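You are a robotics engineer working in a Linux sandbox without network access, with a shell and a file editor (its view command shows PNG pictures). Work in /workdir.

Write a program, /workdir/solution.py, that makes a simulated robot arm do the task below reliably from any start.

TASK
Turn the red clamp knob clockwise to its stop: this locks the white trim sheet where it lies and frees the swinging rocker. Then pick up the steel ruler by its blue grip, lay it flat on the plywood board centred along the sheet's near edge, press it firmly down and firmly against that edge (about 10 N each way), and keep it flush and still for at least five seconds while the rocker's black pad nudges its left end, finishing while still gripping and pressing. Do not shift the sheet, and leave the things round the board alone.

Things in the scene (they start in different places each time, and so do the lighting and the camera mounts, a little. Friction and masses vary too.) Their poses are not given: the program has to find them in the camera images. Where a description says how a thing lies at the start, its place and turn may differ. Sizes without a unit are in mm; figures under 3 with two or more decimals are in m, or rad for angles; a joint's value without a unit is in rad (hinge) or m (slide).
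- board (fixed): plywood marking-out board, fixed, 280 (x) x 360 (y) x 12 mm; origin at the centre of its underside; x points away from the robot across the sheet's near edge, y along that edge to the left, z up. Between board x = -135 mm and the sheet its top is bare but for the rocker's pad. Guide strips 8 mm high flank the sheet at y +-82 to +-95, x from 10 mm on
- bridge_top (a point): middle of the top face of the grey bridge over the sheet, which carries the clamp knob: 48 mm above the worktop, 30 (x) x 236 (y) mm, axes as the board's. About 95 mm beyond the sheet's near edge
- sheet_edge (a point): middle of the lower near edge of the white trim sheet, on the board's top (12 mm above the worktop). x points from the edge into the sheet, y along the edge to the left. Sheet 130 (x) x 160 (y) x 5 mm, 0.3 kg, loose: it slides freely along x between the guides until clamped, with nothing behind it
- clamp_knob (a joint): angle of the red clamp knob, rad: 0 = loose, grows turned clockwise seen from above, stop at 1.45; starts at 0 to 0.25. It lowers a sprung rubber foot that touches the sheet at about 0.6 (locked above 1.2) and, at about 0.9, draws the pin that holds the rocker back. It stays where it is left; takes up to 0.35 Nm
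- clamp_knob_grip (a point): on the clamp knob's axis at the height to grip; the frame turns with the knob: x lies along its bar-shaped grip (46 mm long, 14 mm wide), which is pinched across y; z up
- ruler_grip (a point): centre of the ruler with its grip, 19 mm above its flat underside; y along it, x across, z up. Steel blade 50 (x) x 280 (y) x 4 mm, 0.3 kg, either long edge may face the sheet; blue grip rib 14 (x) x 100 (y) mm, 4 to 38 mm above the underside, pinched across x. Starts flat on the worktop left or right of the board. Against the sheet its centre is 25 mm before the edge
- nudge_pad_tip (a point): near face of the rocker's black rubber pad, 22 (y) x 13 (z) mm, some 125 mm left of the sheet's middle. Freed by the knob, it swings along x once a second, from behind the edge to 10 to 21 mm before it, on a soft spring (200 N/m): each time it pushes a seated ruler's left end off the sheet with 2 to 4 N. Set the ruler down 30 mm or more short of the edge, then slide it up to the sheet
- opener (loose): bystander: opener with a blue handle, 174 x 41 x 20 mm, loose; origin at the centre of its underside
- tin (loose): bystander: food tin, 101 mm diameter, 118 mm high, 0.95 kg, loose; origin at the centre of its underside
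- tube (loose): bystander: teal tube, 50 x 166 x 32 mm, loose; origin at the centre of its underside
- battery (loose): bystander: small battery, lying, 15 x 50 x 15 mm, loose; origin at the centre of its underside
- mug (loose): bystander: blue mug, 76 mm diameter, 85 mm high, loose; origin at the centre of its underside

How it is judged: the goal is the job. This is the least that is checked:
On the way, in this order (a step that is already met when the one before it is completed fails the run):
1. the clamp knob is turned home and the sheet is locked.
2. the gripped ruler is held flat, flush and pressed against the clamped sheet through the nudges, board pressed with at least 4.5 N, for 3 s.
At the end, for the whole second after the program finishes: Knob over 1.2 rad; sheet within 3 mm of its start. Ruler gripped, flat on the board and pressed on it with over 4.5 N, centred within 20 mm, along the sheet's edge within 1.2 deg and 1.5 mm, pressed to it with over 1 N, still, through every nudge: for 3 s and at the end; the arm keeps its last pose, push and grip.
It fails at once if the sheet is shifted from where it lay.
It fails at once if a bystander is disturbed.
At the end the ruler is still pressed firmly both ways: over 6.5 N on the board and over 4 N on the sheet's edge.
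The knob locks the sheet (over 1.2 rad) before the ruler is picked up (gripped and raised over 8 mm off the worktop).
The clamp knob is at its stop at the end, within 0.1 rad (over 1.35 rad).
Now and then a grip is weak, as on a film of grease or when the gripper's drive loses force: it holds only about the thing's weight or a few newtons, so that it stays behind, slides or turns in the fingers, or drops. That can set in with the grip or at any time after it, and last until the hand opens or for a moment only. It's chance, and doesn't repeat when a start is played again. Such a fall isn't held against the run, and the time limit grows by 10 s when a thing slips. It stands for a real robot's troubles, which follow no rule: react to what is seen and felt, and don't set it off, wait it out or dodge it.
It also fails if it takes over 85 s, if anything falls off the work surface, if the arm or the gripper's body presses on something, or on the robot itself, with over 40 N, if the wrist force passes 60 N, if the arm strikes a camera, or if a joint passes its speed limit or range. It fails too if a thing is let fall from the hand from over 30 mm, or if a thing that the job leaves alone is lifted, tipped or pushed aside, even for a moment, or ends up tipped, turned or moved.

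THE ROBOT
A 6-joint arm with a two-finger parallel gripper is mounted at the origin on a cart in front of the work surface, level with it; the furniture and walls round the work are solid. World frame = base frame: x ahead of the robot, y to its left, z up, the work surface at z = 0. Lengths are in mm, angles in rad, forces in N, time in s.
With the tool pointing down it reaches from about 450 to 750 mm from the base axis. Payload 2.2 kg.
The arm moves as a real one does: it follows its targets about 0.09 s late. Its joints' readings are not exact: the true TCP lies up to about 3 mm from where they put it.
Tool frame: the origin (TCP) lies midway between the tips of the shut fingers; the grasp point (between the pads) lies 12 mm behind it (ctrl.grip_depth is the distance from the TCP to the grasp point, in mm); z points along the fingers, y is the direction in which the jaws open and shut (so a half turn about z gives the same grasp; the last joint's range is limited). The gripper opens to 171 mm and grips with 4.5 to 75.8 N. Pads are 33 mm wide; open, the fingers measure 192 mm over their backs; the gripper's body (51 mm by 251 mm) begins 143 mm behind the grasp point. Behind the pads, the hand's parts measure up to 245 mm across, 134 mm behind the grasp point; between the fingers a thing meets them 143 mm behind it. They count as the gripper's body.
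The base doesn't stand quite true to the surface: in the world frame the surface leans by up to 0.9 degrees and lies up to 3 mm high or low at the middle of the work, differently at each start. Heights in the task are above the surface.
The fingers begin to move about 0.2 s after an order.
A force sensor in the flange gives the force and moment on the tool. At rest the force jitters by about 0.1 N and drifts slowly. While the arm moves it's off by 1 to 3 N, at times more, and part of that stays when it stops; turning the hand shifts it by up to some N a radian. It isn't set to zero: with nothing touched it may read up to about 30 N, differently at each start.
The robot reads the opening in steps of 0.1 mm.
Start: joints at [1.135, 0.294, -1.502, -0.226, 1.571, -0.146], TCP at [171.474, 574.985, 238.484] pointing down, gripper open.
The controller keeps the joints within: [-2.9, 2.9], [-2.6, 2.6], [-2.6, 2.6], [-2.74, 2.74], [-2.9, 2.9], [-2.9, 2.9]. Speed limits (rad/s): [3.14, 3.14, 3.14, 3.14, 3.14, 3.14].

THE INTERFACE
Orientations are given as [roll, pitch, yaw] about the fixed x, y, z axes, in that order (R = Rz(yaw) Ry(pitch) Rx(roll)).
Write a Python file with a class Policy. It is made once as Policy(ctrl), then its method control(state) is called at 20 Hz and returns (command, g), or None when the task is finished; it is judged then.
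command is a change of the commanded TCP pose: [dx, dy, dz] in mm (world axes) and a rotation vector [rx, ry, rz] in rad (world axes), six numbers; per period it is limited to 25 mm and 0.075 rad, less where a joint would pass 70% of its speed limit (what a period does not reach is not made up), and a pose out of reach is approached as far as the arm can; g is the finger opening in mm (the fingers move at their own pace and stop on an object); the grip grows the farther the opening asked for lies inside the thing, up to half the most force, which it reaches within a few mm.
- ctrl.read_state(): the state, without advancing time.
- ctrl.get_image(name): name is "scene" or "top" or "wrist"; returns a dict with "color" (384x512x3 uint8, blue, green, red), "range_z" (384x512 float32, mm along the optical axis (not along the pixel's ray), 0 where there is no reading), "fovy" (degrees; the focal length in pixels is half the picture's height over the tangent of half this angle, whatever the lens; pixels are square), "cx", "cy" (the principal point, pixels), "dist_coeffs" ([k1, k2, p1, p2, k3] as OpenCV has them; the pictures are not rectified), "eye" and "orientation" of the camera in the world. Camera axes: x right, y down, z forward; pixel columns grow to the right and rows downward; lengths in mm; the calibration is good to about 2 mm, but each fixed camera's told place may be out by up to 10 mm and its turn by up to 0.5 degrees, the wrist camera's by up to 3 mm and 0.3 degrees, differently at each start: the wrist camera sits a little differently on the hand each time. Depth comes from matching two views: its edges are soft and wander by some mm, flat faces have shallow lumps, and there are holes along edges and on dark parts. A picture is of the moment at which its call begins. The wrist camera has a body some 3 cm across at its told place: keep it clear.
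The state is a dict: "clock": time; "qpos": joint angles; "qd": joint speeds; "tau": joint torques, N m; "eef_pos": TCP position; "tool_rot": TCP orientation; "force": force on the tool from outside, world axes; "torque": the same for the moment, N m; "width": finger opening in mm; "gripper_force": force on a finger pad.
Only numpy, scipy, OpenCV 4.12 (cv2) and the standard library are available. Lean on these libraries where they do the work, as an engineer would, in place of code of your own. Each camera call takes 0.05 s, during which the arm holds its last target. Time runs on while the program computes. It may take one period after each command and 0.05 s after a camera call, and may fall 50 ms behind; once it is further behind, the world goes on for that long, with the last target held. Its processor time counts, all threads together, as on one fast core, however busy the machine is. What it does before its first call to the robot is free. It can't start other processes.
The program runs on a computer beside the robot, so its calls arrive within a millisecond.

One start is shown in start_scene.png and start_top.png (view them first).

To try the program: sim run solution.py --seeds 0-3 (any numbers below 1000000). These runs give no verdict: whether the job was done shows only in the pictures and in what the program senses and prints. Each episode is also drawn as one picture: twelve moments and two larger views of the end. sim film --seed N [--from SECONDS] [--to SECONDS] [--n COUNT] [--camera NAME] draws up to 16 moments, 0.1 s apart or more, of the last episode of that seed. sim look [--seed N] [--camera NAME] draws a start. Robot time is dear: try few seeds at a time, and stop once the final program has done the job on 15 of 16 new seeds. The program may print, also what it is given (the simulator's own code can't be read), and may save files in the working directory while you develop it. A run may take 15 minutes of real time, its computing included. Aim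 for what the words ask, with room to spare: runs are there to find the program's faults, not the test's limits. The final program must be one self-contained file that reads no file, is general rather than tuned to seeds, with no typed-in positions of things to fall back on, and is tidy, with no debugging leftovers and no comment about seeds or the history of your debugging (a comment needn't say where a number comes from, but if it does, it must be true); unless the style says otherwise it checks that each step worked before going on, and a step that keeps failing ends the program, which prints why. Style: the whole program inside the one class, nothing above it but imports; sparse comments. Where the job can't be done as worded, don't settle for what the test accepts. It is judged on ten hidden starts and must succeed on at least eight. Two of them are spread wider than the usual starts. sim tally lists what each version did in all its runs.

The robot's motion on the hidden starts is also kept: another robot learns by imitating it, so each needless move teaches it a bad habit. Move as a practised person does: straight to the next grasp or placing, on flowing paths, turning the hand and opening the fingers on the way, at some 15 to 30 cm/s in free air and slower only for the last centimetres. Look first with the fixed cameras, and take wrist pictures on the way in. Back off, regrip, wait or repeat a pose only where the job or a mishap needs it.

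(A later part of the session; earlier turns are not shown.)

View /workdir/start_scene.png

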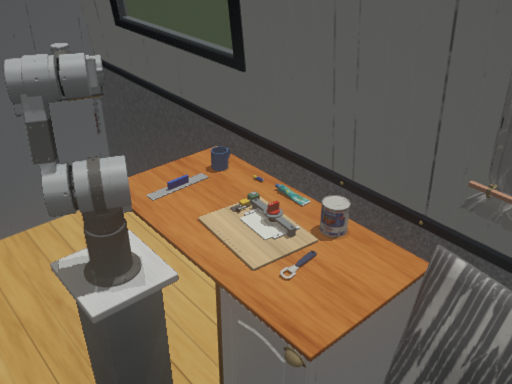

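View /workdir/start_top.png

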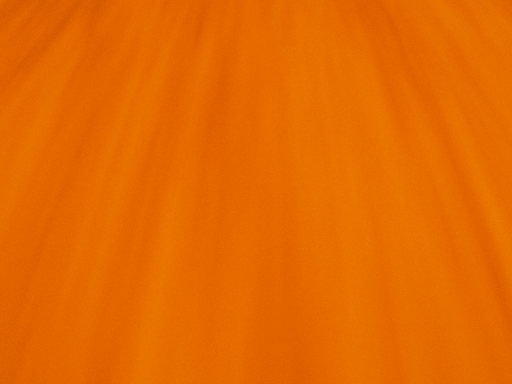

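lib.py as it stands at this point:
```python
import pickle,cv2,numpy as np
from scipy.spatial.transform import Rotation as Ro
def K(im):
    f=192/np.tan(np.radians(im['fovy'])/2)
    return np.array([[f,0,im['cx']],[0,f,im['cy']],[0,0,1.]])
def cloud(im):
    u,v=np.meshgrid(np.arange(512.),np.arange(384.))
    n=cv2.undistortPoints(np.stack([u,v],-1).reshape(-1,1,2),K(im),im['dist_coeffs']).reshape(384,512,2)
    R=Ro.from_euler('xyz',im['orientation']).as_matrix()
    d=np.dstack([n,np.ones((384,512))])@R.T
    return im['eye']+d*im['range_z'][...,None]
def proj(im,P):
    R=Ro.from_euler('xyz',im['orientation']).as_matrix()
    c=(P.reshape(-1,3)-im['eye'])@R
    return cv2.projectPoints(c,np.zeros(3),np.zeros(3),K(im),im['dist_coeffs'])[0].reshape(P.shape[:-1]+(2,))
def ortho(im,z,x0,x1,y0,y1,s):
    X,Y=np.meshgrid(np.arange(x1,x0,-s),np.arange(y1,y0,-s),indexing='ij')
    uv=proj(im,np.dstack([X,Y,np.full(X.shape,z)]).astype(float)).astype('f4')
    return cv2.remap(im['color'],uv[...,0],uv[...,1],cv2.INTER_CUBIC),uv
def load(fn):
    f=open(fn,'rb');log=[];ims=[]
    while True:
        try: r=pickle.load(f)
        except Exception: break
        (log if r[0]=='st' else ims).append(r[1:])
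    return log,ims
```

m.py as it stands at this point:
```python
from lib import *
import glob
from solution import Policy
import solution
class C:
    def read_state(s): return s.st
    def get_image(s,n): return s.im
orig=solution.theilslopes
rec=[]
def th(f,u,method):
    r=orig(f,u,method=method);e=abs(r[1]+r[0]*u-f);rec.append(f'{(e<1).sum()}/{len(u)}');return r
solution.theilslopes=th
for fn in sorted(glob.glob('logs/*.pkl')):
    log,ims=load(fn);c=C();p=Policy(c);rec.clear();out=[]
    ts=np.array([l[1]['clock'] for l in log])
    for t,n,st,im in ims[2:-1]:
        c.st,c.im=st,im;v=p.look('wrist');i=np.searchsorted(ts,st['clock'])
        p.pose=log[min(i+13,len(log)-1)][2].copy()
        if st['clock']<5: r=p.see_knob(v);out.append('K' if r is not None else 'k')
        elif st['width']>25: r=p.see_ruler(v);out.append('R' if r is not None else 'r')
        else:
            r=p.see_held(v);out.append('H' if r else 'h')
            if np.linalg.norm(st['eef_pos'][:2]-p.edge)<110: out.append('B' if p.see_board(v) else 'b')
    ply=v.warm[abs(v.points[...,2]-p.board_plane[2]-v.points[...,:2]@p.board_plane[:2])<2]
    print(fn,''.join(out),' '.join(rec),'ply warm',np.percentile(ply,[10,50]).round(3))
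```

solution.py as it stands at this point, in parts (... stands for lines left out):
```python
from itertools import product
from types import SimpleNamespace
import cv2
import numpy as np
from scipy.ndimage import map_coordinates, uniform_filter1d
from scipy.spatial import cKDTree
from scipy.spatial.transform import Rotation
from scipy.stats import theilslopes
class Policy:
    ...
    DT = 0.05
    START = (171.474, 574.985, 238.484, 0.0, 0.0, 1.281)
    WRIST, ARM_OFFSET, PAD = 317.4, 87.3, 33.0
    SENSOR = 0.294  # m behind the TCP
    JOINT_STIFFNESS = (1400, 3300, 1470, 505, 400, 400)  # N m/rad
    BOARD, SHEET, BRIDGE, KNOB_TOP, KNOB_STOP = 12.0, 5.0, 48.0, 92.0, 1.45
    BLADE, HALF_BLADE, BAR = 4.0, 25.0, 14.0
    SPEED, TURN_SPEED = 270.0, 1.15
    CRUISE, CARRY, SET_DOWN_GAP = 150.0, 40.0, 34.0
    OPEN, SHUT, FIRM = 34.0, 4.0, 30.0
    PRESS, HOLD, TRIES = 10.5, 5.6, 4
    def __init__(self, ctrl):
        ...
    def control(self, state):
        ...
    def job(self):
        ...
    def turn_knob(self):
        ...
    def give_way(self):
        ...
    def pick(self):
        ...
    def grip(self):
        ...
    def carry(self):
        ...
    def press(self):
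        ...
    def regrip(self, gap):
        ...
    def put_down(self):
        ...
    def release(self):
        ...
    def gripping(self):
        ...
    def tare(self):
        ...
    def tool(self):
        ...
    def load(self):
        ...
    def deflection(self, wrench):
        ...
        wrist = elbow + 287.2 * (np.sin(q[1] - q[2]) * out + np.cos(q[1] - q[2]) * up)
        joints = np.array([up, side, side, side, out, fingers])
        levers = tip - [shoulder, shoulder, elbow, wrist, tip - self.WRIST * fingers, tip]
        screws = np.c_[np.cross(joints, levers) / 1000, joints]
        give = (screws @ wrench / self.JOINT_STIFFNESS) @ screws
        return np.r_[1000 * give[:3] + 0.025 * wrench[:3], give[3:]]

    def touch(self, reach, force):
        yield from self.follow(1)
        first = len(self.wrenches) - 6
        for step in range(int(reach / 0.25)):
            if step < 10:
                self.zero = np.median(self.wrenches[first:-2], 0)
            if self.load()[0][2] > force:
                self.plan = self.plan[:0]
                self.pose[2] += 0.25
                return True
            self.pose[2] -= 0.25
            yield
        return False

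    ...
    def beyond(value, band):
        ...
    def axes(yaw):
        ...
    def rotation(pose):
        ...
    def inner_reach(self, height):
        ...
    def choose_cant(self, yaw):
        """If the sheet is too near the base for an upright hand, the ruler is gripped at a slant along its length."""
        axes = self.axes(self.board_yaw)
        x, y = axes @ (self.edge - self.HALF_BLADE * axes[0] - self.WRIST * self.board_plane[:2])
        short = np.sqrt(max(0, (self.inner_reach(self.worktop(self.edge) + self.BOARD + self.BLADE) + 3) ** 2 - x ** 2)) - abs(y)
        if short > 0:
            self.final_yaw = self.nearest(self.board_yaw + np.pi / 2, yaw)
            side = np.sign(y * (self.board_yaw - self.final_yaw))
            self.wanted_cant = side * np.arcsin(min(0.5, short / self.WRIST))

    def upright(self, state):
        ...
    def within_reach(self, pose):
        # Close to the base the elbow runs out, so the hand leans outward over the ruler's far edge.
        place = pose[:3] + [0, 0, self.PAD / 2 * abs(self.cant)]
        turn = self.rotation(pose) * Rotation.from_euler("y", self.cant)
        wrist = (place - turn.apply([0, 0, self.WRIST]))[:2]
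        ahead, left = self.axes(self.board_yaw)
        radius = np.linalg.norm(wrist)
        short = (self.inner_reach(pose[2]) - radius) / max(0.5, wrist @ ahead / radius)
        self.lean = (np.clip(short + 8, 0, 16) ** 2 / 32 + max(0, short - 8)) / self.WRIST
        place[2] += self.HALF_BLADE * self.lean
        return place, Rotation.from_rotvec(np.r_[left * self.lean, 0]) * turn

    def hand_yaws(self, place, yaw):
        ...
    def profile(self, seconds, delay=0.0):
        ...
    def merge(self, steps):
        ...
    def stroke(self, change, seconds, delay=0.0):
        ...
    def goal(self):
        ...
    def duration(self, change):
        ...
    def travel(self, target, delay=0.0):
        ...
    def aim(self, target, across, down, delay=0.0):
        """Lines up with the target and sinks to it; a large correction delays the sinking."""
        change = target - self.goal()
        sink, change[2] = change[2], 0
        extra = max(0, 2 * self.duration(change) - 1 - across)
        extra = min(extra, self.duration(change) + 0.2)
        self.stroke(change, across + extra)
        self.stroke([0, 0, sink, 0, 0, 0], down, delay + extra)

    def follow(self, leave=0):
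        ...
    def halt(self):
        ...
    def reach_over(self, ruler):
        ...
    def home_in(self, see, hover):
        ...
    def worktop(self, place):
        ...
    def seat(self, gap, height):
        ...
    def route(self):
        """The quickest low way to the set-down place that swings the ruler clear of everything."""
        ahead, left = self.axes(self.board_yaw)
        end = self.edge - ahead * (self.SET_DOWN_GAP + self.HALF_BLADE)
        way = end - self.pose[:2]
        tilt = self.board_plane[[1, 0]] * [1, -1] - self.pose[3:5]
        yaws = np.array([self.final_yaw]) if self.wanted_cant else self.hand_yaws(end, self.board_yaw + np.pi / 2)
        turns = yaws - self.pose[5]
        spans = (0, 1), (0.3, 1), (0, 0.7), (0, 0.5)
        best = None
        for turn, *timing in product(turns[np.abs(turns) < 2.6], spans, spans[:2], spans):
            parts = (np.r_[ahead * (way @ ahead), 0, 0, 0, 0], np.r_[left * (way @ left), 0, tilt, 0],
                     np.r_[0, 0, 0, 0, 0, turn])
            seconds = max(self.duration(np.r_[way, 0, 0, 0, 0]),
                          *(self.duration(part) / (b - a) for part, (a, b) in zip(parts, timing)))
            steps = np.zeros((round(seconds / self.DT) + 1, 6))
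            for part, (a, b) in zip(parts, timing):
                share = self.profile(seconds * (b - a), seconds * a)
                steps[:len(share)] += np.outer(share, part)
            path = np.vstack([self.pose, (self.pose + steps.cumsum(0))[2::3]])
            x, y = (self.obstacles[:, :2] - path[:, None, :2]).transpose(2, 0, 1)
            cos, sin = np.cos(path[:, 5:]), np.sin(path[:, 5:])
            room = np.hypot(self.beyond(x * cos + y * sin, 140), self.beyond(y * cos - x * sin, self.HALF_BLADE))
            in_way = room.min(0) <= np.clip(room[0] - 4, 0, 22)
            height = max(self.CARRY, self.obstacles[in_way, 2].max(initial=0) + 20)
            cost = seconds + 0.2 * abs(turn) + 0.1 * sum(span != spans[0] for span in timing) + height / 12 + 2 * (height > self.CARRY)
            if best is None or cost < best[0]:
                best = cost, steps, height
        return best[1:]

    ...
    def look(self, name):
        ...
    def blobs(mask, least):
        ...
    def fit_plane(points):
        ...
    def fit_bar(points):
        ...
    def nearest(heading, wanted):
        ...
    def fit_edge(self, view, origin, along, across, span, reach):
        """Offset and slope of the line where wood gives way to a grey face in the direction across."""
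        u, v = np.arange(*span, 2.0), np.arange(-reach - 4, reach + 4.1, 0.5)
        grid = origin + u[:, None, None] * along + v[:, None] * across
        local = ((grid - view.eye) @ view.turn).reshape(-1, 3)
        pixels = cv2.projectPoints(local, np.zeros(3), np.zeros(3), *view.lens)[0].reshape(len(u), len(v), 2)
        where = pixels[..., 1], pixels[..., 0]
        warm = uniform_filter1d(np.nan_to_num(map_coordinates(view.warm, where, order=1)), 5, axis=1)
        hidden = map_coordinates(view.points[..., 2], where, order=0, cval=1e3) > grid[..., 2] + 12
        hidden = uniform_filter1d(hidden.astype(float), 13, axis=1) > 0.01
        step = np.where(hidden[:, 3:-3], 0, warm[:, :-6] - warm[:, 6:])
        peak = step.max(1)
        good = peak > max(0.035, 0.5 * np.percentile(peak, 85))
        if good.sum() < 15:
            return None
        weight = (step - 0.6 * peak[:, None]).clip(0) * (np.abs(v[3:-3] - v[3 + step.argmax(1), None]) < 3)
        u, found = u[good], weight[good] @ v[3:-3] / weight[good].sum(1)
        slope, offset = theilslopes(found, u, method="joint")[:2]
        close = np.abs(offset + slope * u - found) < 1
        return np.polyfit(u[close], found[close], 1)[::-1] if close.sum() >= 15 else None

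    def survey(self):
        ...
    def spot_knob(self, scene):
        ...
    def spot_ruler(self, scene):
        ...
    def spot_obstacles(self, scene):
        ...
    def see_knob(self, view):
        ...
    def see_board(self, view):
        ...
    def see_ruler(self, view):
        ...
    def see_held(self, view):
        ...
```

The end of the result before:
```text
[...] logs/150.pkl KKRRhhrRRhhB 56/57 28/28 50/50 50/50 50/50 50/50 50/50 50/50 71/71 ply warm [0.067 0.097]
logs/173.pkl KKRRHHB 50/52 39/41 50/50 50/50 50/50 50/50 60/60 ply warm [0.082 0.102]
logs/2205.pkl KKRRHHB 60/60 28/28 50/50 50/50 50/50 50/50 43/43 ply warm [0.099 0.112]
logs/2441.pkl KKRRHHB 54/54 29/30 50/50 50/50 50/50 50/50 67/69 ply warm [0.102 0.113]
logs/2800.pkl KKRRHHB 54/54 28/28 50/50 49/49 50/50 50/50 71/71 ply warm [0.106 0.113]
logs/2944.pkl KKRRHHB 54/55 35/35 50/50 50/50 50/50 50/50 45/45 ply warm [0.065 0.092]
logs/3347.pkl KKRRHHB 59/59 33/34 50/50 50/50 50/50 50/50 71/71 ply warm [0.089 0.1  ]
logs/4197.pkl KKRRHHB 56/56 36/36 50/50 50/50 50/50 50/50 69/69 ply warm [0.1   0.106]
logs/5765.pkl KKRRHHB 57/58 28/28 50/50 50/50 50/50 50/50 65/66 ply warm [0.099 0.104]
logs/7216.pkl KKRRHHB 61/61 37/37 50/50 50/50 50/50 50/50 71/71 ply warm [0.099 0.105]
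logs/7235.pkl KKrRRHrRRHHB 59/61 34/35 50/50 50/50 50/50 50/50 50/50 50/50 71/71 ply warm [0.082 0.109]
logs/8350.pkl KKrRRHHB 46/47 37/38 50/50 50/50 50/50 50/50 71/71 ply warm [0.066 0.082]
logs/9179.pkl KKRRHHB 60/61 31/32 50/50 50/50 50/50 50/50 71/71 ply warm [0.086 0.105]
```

```bash
cd /workdir; python3 - <<'E'
s=open('solution.py').read()
def rep(a,b,n=1):
    global s
    assert s.count(a)>=1,a
    s=s.replace(a,b)
rep("""        short = np.sqrt(max(0, (self.inner_reach(self.worktop(self.edge) + self.BOARD + self.BLADE) + 3) ** 2 - x ** 2)) - abs(y)
""","""        reach = self.inner_reach(self.worktop(self.edge) + self.BOARD + self.BLADE) + 3
        short = np.sqrt(max(0, reach ** 2 - x ** 2)) - abs(y)
""")
rep("""            cost = seconds + 0.2 * abs(turn) + 0.1 * sum(span != spans[0] for span in timing) + height / 12 + 2 * (height > self.CARRY)
""","""            cost = seconds + 0.2 * abs(turn) + 0.1 * sum(span != spans[0] for span in timing)
            cost += height / 12 + 2 * (height > self.CARRY)
""")
rep("""        extra = max(0, 2 * self.duration(change) - 1 - across)
        extra = min(extra, self.duration(change) + 0.2)
""","""        seconds = self.duration(change)
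        extra = np.clip(2 * seconds - 1 - across, 0, seconds + 0.2)
""")
rep("max(0.035,","max(0.025,")
rep("""        # Close to the base the elbow runs out, so the hand leans outward over the ruler's far edge.
""","""        # Close to the base the elbow runs out, so the hand leans outward; the lean fades in over 16 mm.
""")
rep('''    def touch(self, reach, force):
''','''    def touch(self, reach, force):
        """Creeps down until this force is felt, zeroing the sensor on the way."""
''')
open('solution.py','w').write(s)
E
sed -n 338,425p solution.py; awk 'length>120{print FILENAME": "FNR}' solution.py; sim run solution.py --seeds 200-207 | grep -v drawn
```

```text
        turn = Rotation.from_euler("xyz", state["tool_rot"]) * Rotation.from_euler("y", -self.cant)
        return state["eef_pos"] - [0, 0, self.PAD / 2 * abs(self.cant)], turn

    def within_reach(self, pose):
        # Close to the base the elbow runs out, so the hand leans outward; the lean fades in over 16 mm.
        place = pose[:3] + [0, 0, self.PAD / 2 * abs(self.cant)]
        turn = self.rotation(pose) * Rotation.from_euler("y", self.cant)
        wrist = (place - turn.apply([0, 0, self.WRIST]))[:2]
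        ahead, left = self.axes(self.board_yaw)
        radius = np.linalg.norm(wrist)
        short = (self.inner_reach(pose[2]) - radius) / max(0.5, wrist @ ahead / radius)
        self.lean = (np.clip(short + 8, 0, 16) ** 2 / 32 + max(0, short - 8)) / self.WRIST
        place[2] += self.HALF_BLADE * self.lean
        return place, Rotation.from_rotvec(np.r_[left * self.lean, 0]) * turn

    def hand_yaws(self, place, yaw):
        base = np.arctan2(place[1], place[0]) - np.arcsin(self.ARM_OFFSET / np.hypot(*place[:2]))
        yaws = yaw + np.pi * np.arange(-2, 3)
        return yaws[np.abs(base - yaws) < 2.7]

    def profile(self, seconds, delay=0.0):
        count = max(2, round(seconds / self.DT))
        ticks = np.arange(count) + 0.5
        ramp = np.minimum(ticks, count - ticks) / min(10, count / 2)
        speed = np.sin(np.pi / 2 * np.minimum(ramp, 1)) ** 2
        return np.r_[np.zeros(round(delay / self.DT)), speed / speed.sum()]

    def merge(self, steps):
        self.plan = np.pad(self.plan, ((0, max(0, len(steps) - len(self.plan))), (0, 0)))
        self.plan[:len(steps)] += steps

    def stroke(self, change, seconds, delay=0.0):
        self.merge(np.outer(self.profile(seconds, delay), change))

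    def goal(self):
        return self.pose + self.plan.sum(0)

    def duration(self, change):
        return 0.5 + max(np.linalg.norm(change[:3]) / self.SPEED, abs(change[5]) / self.TURN_SPEED)

    def travel(self, target, delay=0.0):
        change = target - self.goal()
        self.stroke(change, self.duration(change), delay)

    def aim(self, target, across, down, delay=0.0):
        """Lines up with the target and sinks to it; a large correction delays the sinking."""
        change = target - self.goal()
        sink, change[2] = change[2], 0
        seconds = self.duration(change)
        extra = np.clip(2 * seconds - 1 - across, 0, seconds + 0.2)
        self.stroke(change, across + extra)
        self.stroke([0, 0, sink, 0, 0, 0], down, delay + extra)

    def follow(self, leave=0):
        while len(self.plan) > leave:
            yield

    def halt(self):
        self.plan = np.outer(np.linspace(0.8, 0.2, 4), self.plan[:1].sum(0))

    def reach_over(self, ruler):
        far = np.linalg.norm(ruler[:2] - self.pose[:2]) > 30
        yaws = self.hand_yaws(ruler, ruler[2])
        yaw = yaws[np.abs(yaws - self.pose[5] - 0.4 * far).argmin()]
        self.choose_cant(yaw)
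        height = self.CRUISE if far else 120
        self.stroke([0, 0, height - self.goal()[2], 0, 0, 0], 0.8)
        self.travel([*ruler[:2], height, *self.pose[3:5], yaw], 0.35 if far else 0.6)

    def home_in(self, see, hover):
        """Takes two wrist pictures on the way in and bends the path to what they show."""
        for leave in (13, 7, 0):
            yield from self.follow(leave)
            target = see(self.look("wrist"))
            if target is not None:
                break
        else:
            return False
        self.aim(target + [0, 0, hover, 0, 0, 0], 0.65, 0.85)
        yield from self.follow(5)
        closer = see(self.look("wrist"))
        self.aim(target if closer is None else closer, 0.3, 0.75)
        yield from self.follow(4)
        return True

    def worktop(self, place):
        return self.board_plane @ [place[0], place[1], 1] - self.BOARD

seed 200: ran (25.51 s, 0.11 s of it while the program computed)
  peaks (forces smoothed over 0.04 s; joint_speed as a share of its limit): {'wrist_N': 22.13, 'joint_speed': 0.44}
  printed:
    Holding with 10.9 N on the board and 10.3 N on the edge
seed 201: ran (25.85 s, 0.05 s of it while the program computed)
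  peaks (forces smoothed over 0.04 s; joint_speed as a share of its limit): {'wrist_N': 20.25, 'joint_speed': 0.48}
  printed:
    Holding with 11.0 N on the board and 10.1 N on the edge
seed 202: ran (24.8 s)
  peaks (forces smoothed over 0.04 s; joint_speed as a share of its limit): {'wrist_N': 20.92, 'joint_speed': 0.49}
  printed:
    Holding with 10.1 N on the board and 9.6 N on the edge
seed 203: ran (25.52 s, 0.07 s of it while the program computed)
  peaks (forces smoothed over 0.04 s; joint_speed as a share of its limit): {'wrist_N': 20.02, 'joint_speed': 0.43}
  printed:
    Holding with 11.1 N on the board and 10.0 N on the edge
seed 204: ran (26.05 s)
  peaks (forces smoothed over 0.04 s; joint_speed as a share of its limit): {'wrist_N': 20.0, 'joint_speed': 0.51}
  printed:
    Holding with 11.2 N on the board and 10.4 N on the edge
seed 205: ran (26.3 s)
  peaks (forces smoothed over 0.04 s; joint_speed as a share of its limit): {'wrist_N': 17.71, 'joint_speed': 0.37}
  printed:
    Holding with 10.6 N on the board and 10.4 N on the edge
seed 206: ran (25.6 s, 0.05 s of it while the program computed)
  peaks (forces smoothed over 0.04 s; joint_speed as a share of its limit): {'wrist_N': 22.82, 'joint_speed': 0.49}
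  printed:
    Holding with 10.7 N on the board and 9.9 N on the edge
seed 207: ran (25.3 s, 0.05 s of it while the program computed)
  peaks (forces smoothed over 0.04 s; joint_speed as a share of its limit): {'wrist_N': 18.93, 'joint_speed': 0.5}
  printed:
    Holding with 10.8 N on the board and 10.4 N on the edge
8 run
```

```bash
cd /workdir; sim run solution.py --seeds 208-215 | grep -v drawn; ls pics | grep -E "_2[01][0-9]\.png"
cat > f.py <<'E'
import cv2,glob,numpy as np,sys
A=[];B=[]
for s in range(int(sys.argv[1]),int(sys.argv[2])+1):
    im=cv2.imread(sorted(glob.glob(f'pics/film_*_{s}.png'))[-1])
    a,b=im[:225,:300],im[450:675,900:1200]
    d=np.clip(cv2.absdiff(a,b).astype(int)*3,0,255).astype('u1')
    t=cv2.resize(np.hstack([a[65:205,60:260],d[65:205,60:260]]),None,fx=1.2,fy=1.2);cv2.putText(t,str(s),(3,160),0,.6,(255,255,255),2);A.append(t)
    w=cv2.resize(im[675:,:600],(480,360),interpolation=cv2.INTER_AREA);cv2.putText(w,str(s),(3,345),0,.7,(255,255,255),2);B.append(w)
for n,I in (('a',A),('b',B)):
    while len(I)%4: I.append(I[0]*0)
    cv2.imwrite(n+'.png',np.vstack([np.hstack(I[i:i+4]) for i in range(0,len(I),4)]))
E
python3 f.py 200 215
cat > m2.py <<'E'
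from lib import *
import glob
from solution import Policy
class C:
    def read_state(s): return s.st
    def get_image(s,n): return s.im
for fn in sorted(glob.glob('logs/*.pkl')):
    log,ims=load(fn);c=C();p=Policy(c);ts=np.array([l[1]['clock'] for l in log]);out=[]
    for t,n,st,im in (ims[2],ims[-2]):
        c.st,c.im=st,im;v=p.look('wrist');p.pose=log[min(np.searchsorted(ts,st['clock'])+13,len(log)-1)][2].copy()
        p.see_knob(v) if st['clock']<5 else p.see_board(v)
        ax=p.axes(p.board_yaw);a,l=np.c_[ax,ax@p.board_plane[:2]];g=p.edge-125*ax[0]
        r=p.fit_edge(v,np.r_[g,p.worktop(g)+12],l,a,(-170,170),22);out.append(None if r is None else round(125-r[0],1))
    print(fn,'sheet edge to board edge before knob / after',out)
E
python3 m2.py
```

View /workdir/a.png

View /workdir/b.png

```text
seed 208: ran (26.85 s)
  peaks (forces smoothed over 0.04 s; joint_speed as a share of its limit): {'wrist_N': 17.61, 'joint_speed': 0.53}
  printed:
    Holding with 10.8 N on the board and 10.7 N on the edge
seed 209: ran (25.12 s, 0.07 s of it while the program computed)
  peaks (forces smoothed over 0.04 s; joint_speed as a share of its limit): {'wrist_N': 23.1, 'joint_speed': 0.36}
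  printed:
    Holding with 11.0 N on the board and 10.1 N on the edge
seed 210: ran (25.55 s)
  peaks (forces smoothed over 0.04 s; joint_speed as a share of its limit): {'wrist_N': 17.76, 'joint_speed': 0.57}
  printed:
    Holding with 11.0 N on the board and 10.4 N on the edge
seed 211: ran (25.99 s, 0.09 s of it while the program computed)
  peaks (forces smoothed over 0.04 s; joint_speed as a share of its limit): {'wrist_N': 20.35, 'joint_speed': 0.39}
  printed:
    Holding with 11.0 N on the board and 10.3 N on the edge
seed 212: ran (24.05 s)
  peaks (forces smoothed over 0.04 s; joint_speed as a share of its limit): {'wrist_N': 15.61, 'joint_speed': 0.55}
  printed:
    Holding with 10.2 N on the board and 9.8 N on the edge
seed 213: ran (27.3 s)
  peaks (forces smoothed over 0.04 s; joint_speed as a share of its limit): {'wrist_N': 24.35, 'joint_speed': 0.51}
  printed:
    The grip is weak; closing again
    Holding with 11.0 N on the board and 10.4 N on the edge
seed 214: ran (24.9 s)
  peaks (forces smoothed over 0.04 s; joint_speed as a share of its limit): {'wrist_N': 23.13, 'joint_speed': 0.53}
  printed:
    Holding with 11.1 N on the board and 10.1 N on the edge
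seed 215: ran (26.0 s, 0.05 s of it while the program computed)
  peaks (forces smoothed over 0.04 s; joint_speed as a share of its limit): {'wrist_N': 20.66, 'joint_speed': 0.36}
  printed:
    Holding with 10.5 N on the board and 9.9 N on the edge
8 run
film_102_208.png
film_102_209.png
film_102_210.png
film_102_211.png
film_102_212.png
film_102_213.png
film_102_214.png
film_102_215.png
film_94_200.png
film_94_201.png
film_94_202.png
film_94_203.png
film_94_204.png
film_94_205.png
film_94_206.png
film_94_207.png
logs/000.pkl sheet edge to board edge before knob / after [np.float64(122.6), np.float64(123.6)]
logs/069.pkl sheet edge to board edge before knob / after [np.float64(116.6), np.float64(117.4)]
logs/1473.pkl sheet edge to board edge before knob / after [np.float64(122.5), np.float64(122.9)]
logs/150.pkl sheet edge to board edge before knob / after [np.float64(120.6), np.float64(121.4)]
logs/173.pkl sheet edge to board edge before knob / after [np.float64(118.8), np.float64(119.8)]
logs/2205.pkl sheet edge to board edge before knob / after [np.float64(120.1), np.float64(121.5)]
logs/2441.pkl sheet edge to board edge before knob / after [np.float64(119.7), np.float64(120.3)]
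logs/2800.pkl sheet edge to board edge before knob / after [np.float64(117.0), np.float64(117.4)]
logs/2944.pkl sheet edge to board edge before knob / after [np.float64(122.3), np.float64(123.7)]
logs/3347.pkl sheet edge to board edge before knob / after [np.float64(124.2), np.float64(124.9)]
logs/4197.pkl sheet edge to board edge before knob / after [np.float64(117.7), np.float64(118.0)]
logs/5765.pkl sheet edge to board edge before knob / after [np.float64(115.5), np.float64(115.6)]
logs/7216.pkl sheet edge to board edge before knob / after [np.float64(120.5), np.float64(121.0)]
logs/7235.pkl sheet edge to board edge before knob / after [np.float64(117.3), np.float64(117.6)]
logs/8350.pkl sheet edge to board edge before knob / after [np.float64(117.8), np.float64(118.2)]
logs/9179.pkl sheet edge to board edge before knob / after [np.float64(124.0), np.float64(124.2)]
```

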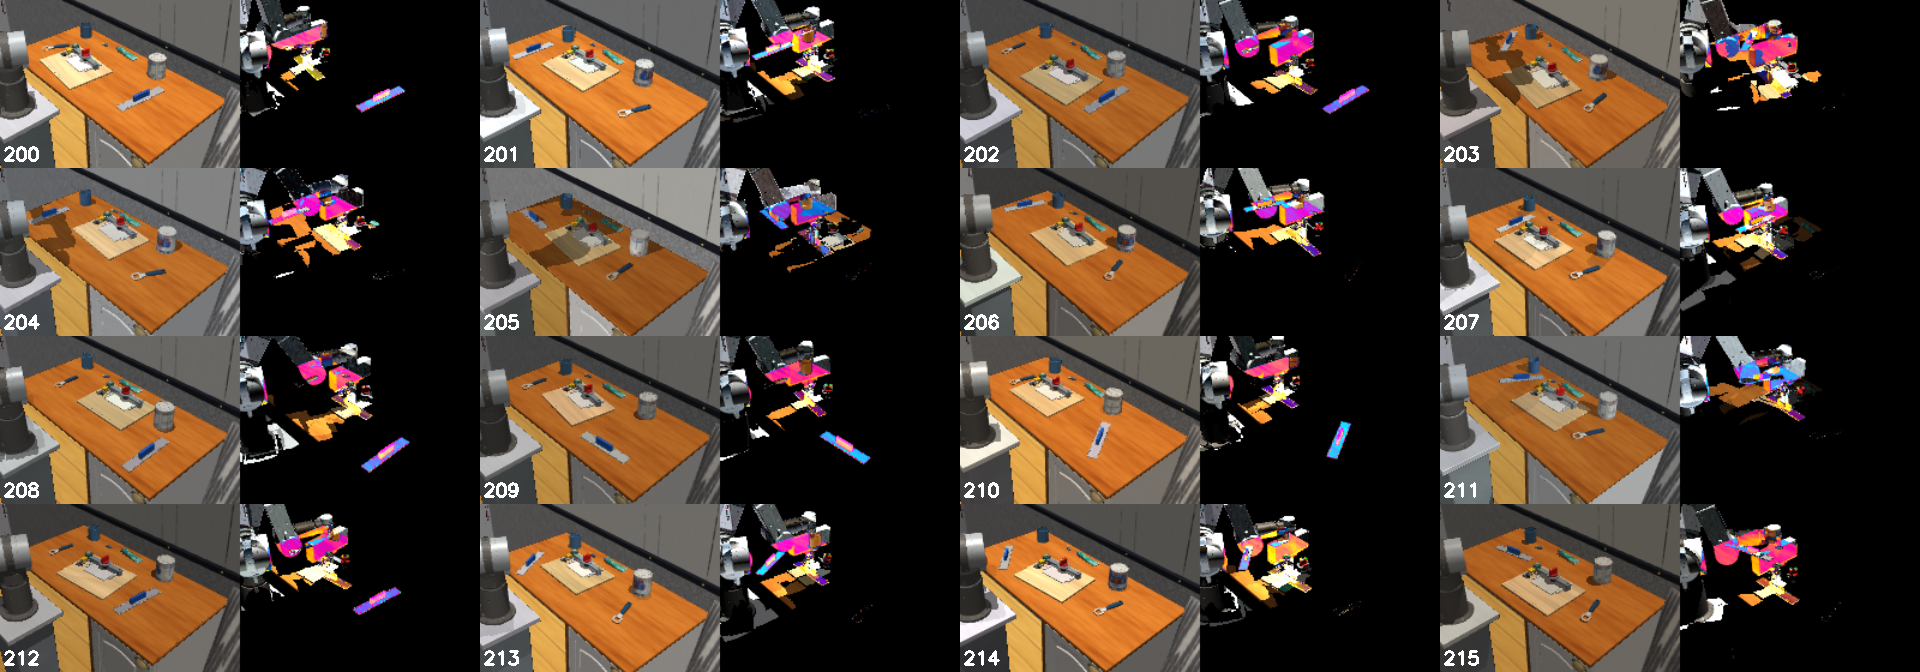

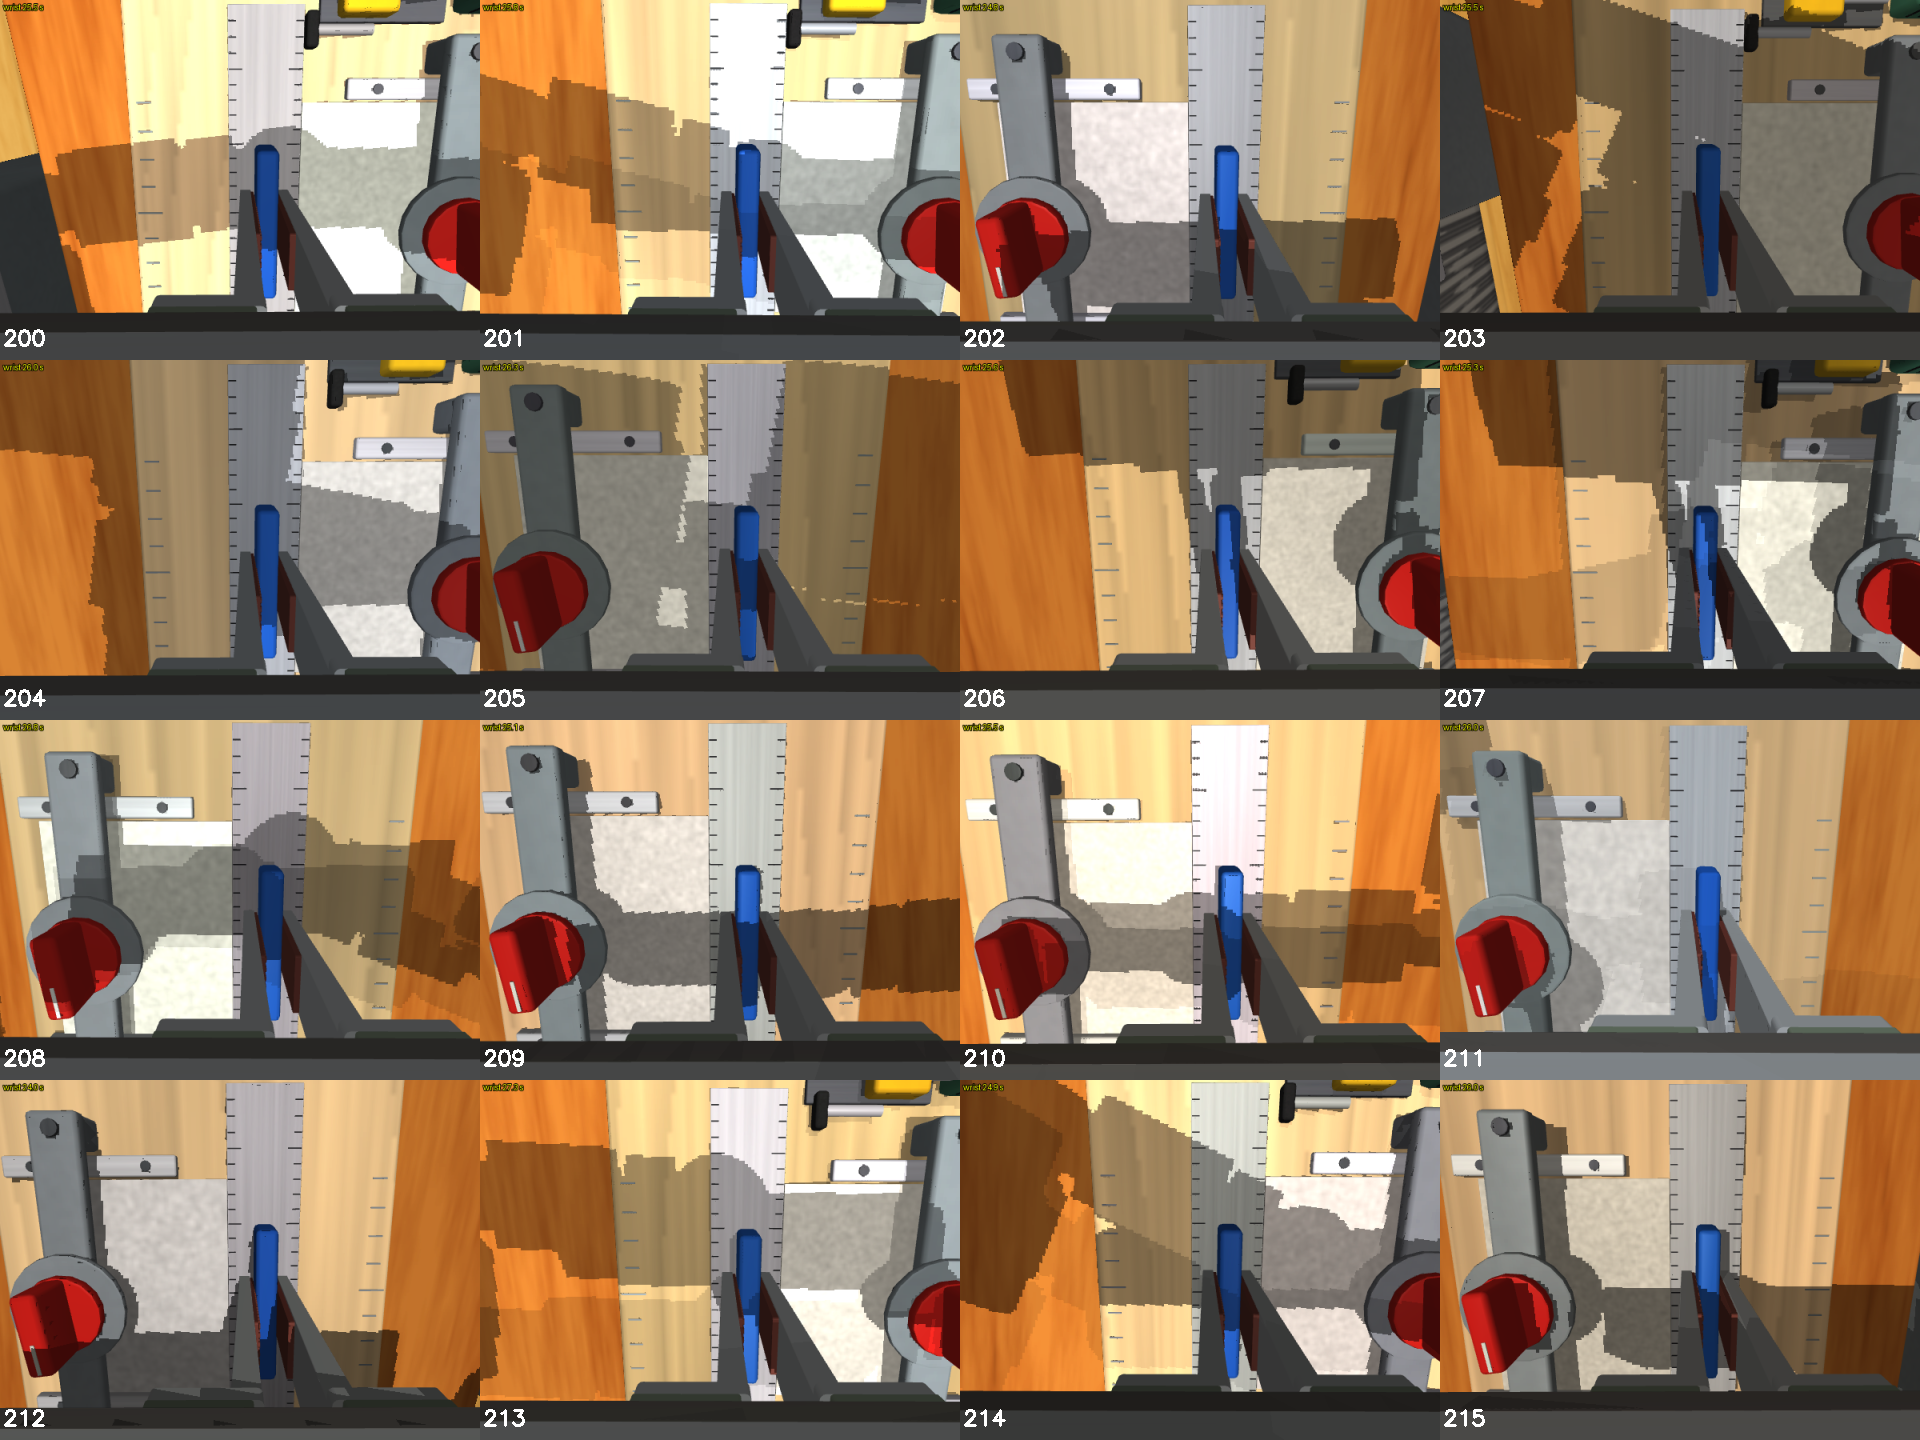

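```bash
cd /workdir; sim film --seed 211 --from 8.5 --to 15 --n 12 --camera wrist | tail -1
cat > dry.py <<'E'
from lib import *
from solution import Policy
log,ims=load('logs/4197.pkl')
class C:
    def read_state(s): return s.st
    def get_image(s,n):
        i=s.q.pop(0);return i[3]
c=C();p=Policy(c);c.q=list(ims[:4]);pose=None;n=0;prev=''
def tag(p):
    g=p.steps;t=[]
    while g is not None: t.append(g.gi_code.co_name);g=g.gi_yieldfrom
    return '/'.join(t[1:])
def state(p,w,gf,tz=0):
    return dict(log[0][1],clock=n*.05,eef_pos=p.sent[0].copy(),tool_rot=p.sent[1].as_euler('xyz'),force=np.zeros(3),torque=np.array([0,0,tz]),width=w,gripper_force=gf)
pried=False;w=34
for n in range(260):
    y=p.pose[5];stop=p.board_yaw-1.45
    if p.opening>20: w=min(34,w+6);pried=pried or pried is None
    elif w>20: w=14 if p.opening<14 else w
    if pried is False and w<15 and y<-0.8: w=19;pried=None
    c.st=state(p,w,38 if w<15 else 0,1.0 if y<stop else 0.2*(w<15))
    if tag(p).startswith('pick'): break
    p.control(c.st)
    if tag(p).split('/')[0]!=prev: prev=tag(p).split('/')[0];print(n,prev,round(p.pose[5],3),'stop',round(stop,3),w)
for held in (np.array([0,0,10.,.05,0]),np.array([0,0,38.,0,0]),None):
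    p.plan=p.plan[:0];p.pose=np.r_[450,-100,p.worktop([450,-100])+44,0,0,-1.6];p.held=held;p.opening=p.SHUT
    def g(): yield from p.put_down()
    p.steps=g()
    for n in range(300):
        st=state(p,14 if p.opening<20 else 34,0);st['force']=np.array([0,0,max(0,25*(p.worktop(p.pose)+16-p.pose[2]))])
        if p.control(st) is None: break
    print('put_down',None if held is None else held[2],'ticks',n,'height',round(p.pose[2]-p.worktop(p.pose),1))
E
python3 dry.py; sim tally | tail -15; grep -niE "seed|debug|open\(" solution.py
```

```text
picture: /workdir/pics/part_0_211.png
0 home_in 1.281 stop -1.45 34
78 turn_knob -0.216 stop -1.581 34
The knob is not at its stop; gripping it again
106 follow -0.886 stop -1.581 19
110 release -0.953 stop -1.581 19
112 turn_knob -0.931 stop -1.581 31
152 release -1.585 stop -1.581 14
155 pick -1.585 stop -1.581 32
put_down 10.0 ticks 81 height 15.8
put_down 38.0 ticks 5 height 44.0
put_down None ticks 119 height 15.8
version 1, probe.py: 4 runs, on seeds 0-3; peak wrist force 0 N, highest fall 0 mm, largest shift of a thing to be left alone 0 mm
version 2, ex1.py: 1 runs, on seeds 0; peak wrist force 60 N, highest fall 0 mm, largest shift of a thing to be left alone 0 mm
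version 3, ex1.py: 1 runs, on seeds 0; peak wrist force 15 N, highest fall 0 mm, largest shift of a thing to be left alone 0 mm
version 4, probe.py: 60 runs, on seeds 4-63; peak wrist force 0 N, highest fall 0 mm, largest shift of a thing to be left alone 1 mm
version 5, dev.py: 1 runs, on seeds 0; peak wrist force 24 N, highest fall 0 mm, largest shift of a thing to be left alone 0 mm
version 6, dev.py: 2 runs, on seeds 5-6; peak wrist force 30 N, highest fall 0 mm, largest shift of a thing to be left alone 0 mm
version 7, dev.py: 3 runs, on seeds 14,32,58; peak wrist force 30 N, highest fall 0 mm, largest shift of a thing to be left alone 0 mm
version 8, dev.py: 4 runs, on seeds 1-3,58; peak wrist force 23 N, highest fall 0 mm, largest shift of a thing to be left alone 0 mm
version 9, dev.py: 1 runs, on seeds 7; peak wrist force 17 N, highest fall 20 mm, largest shift of a thing to be left alone 1 mm
version 10, dev.py: 1 runs, on seeds 32; peak wrist force 31 N, highest fall 0 mm, largest shift of a thing to be left alone 0 mm
version 11, dev.py: 8 runs, on seeds 100-107; peak wrist force 24 N, highest fall 0 mm, largest shift of a thing to be left alone 0 mm
version 12, solution.py as it stands: 16 runs, on seeds 200-215; peak wrist force 24 N, highest fall 0 mm, largest shift of a thing to be left alone 1 mm
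```

View /workdir/pics/part_0_211.png

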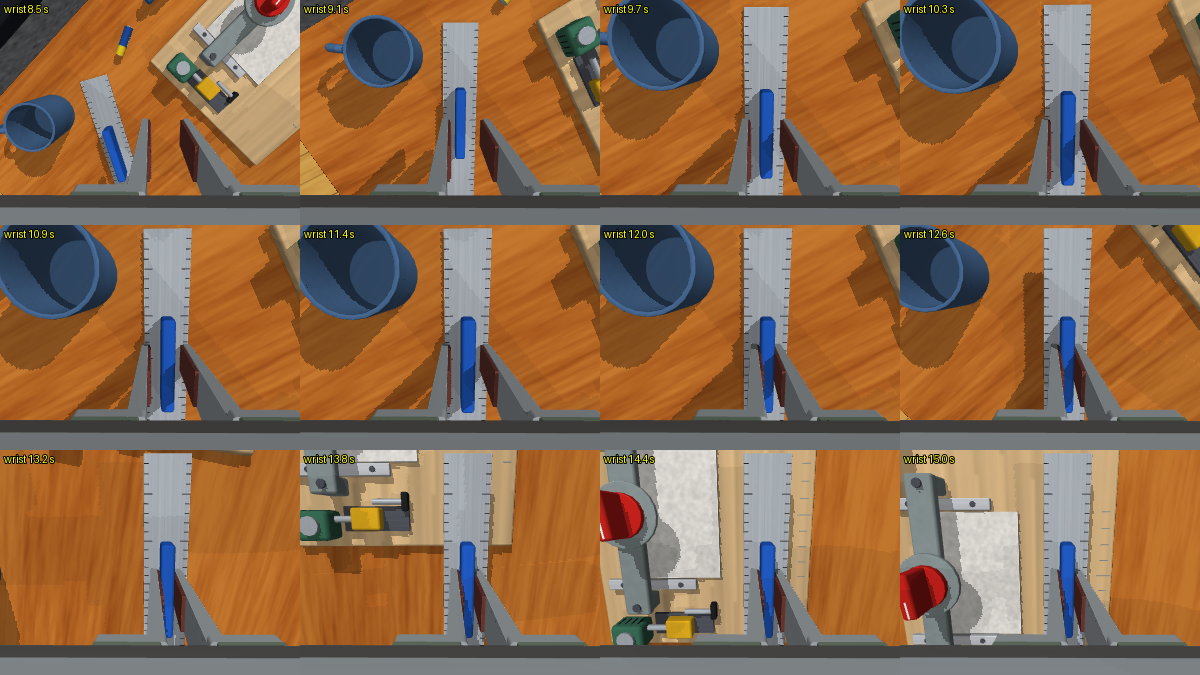

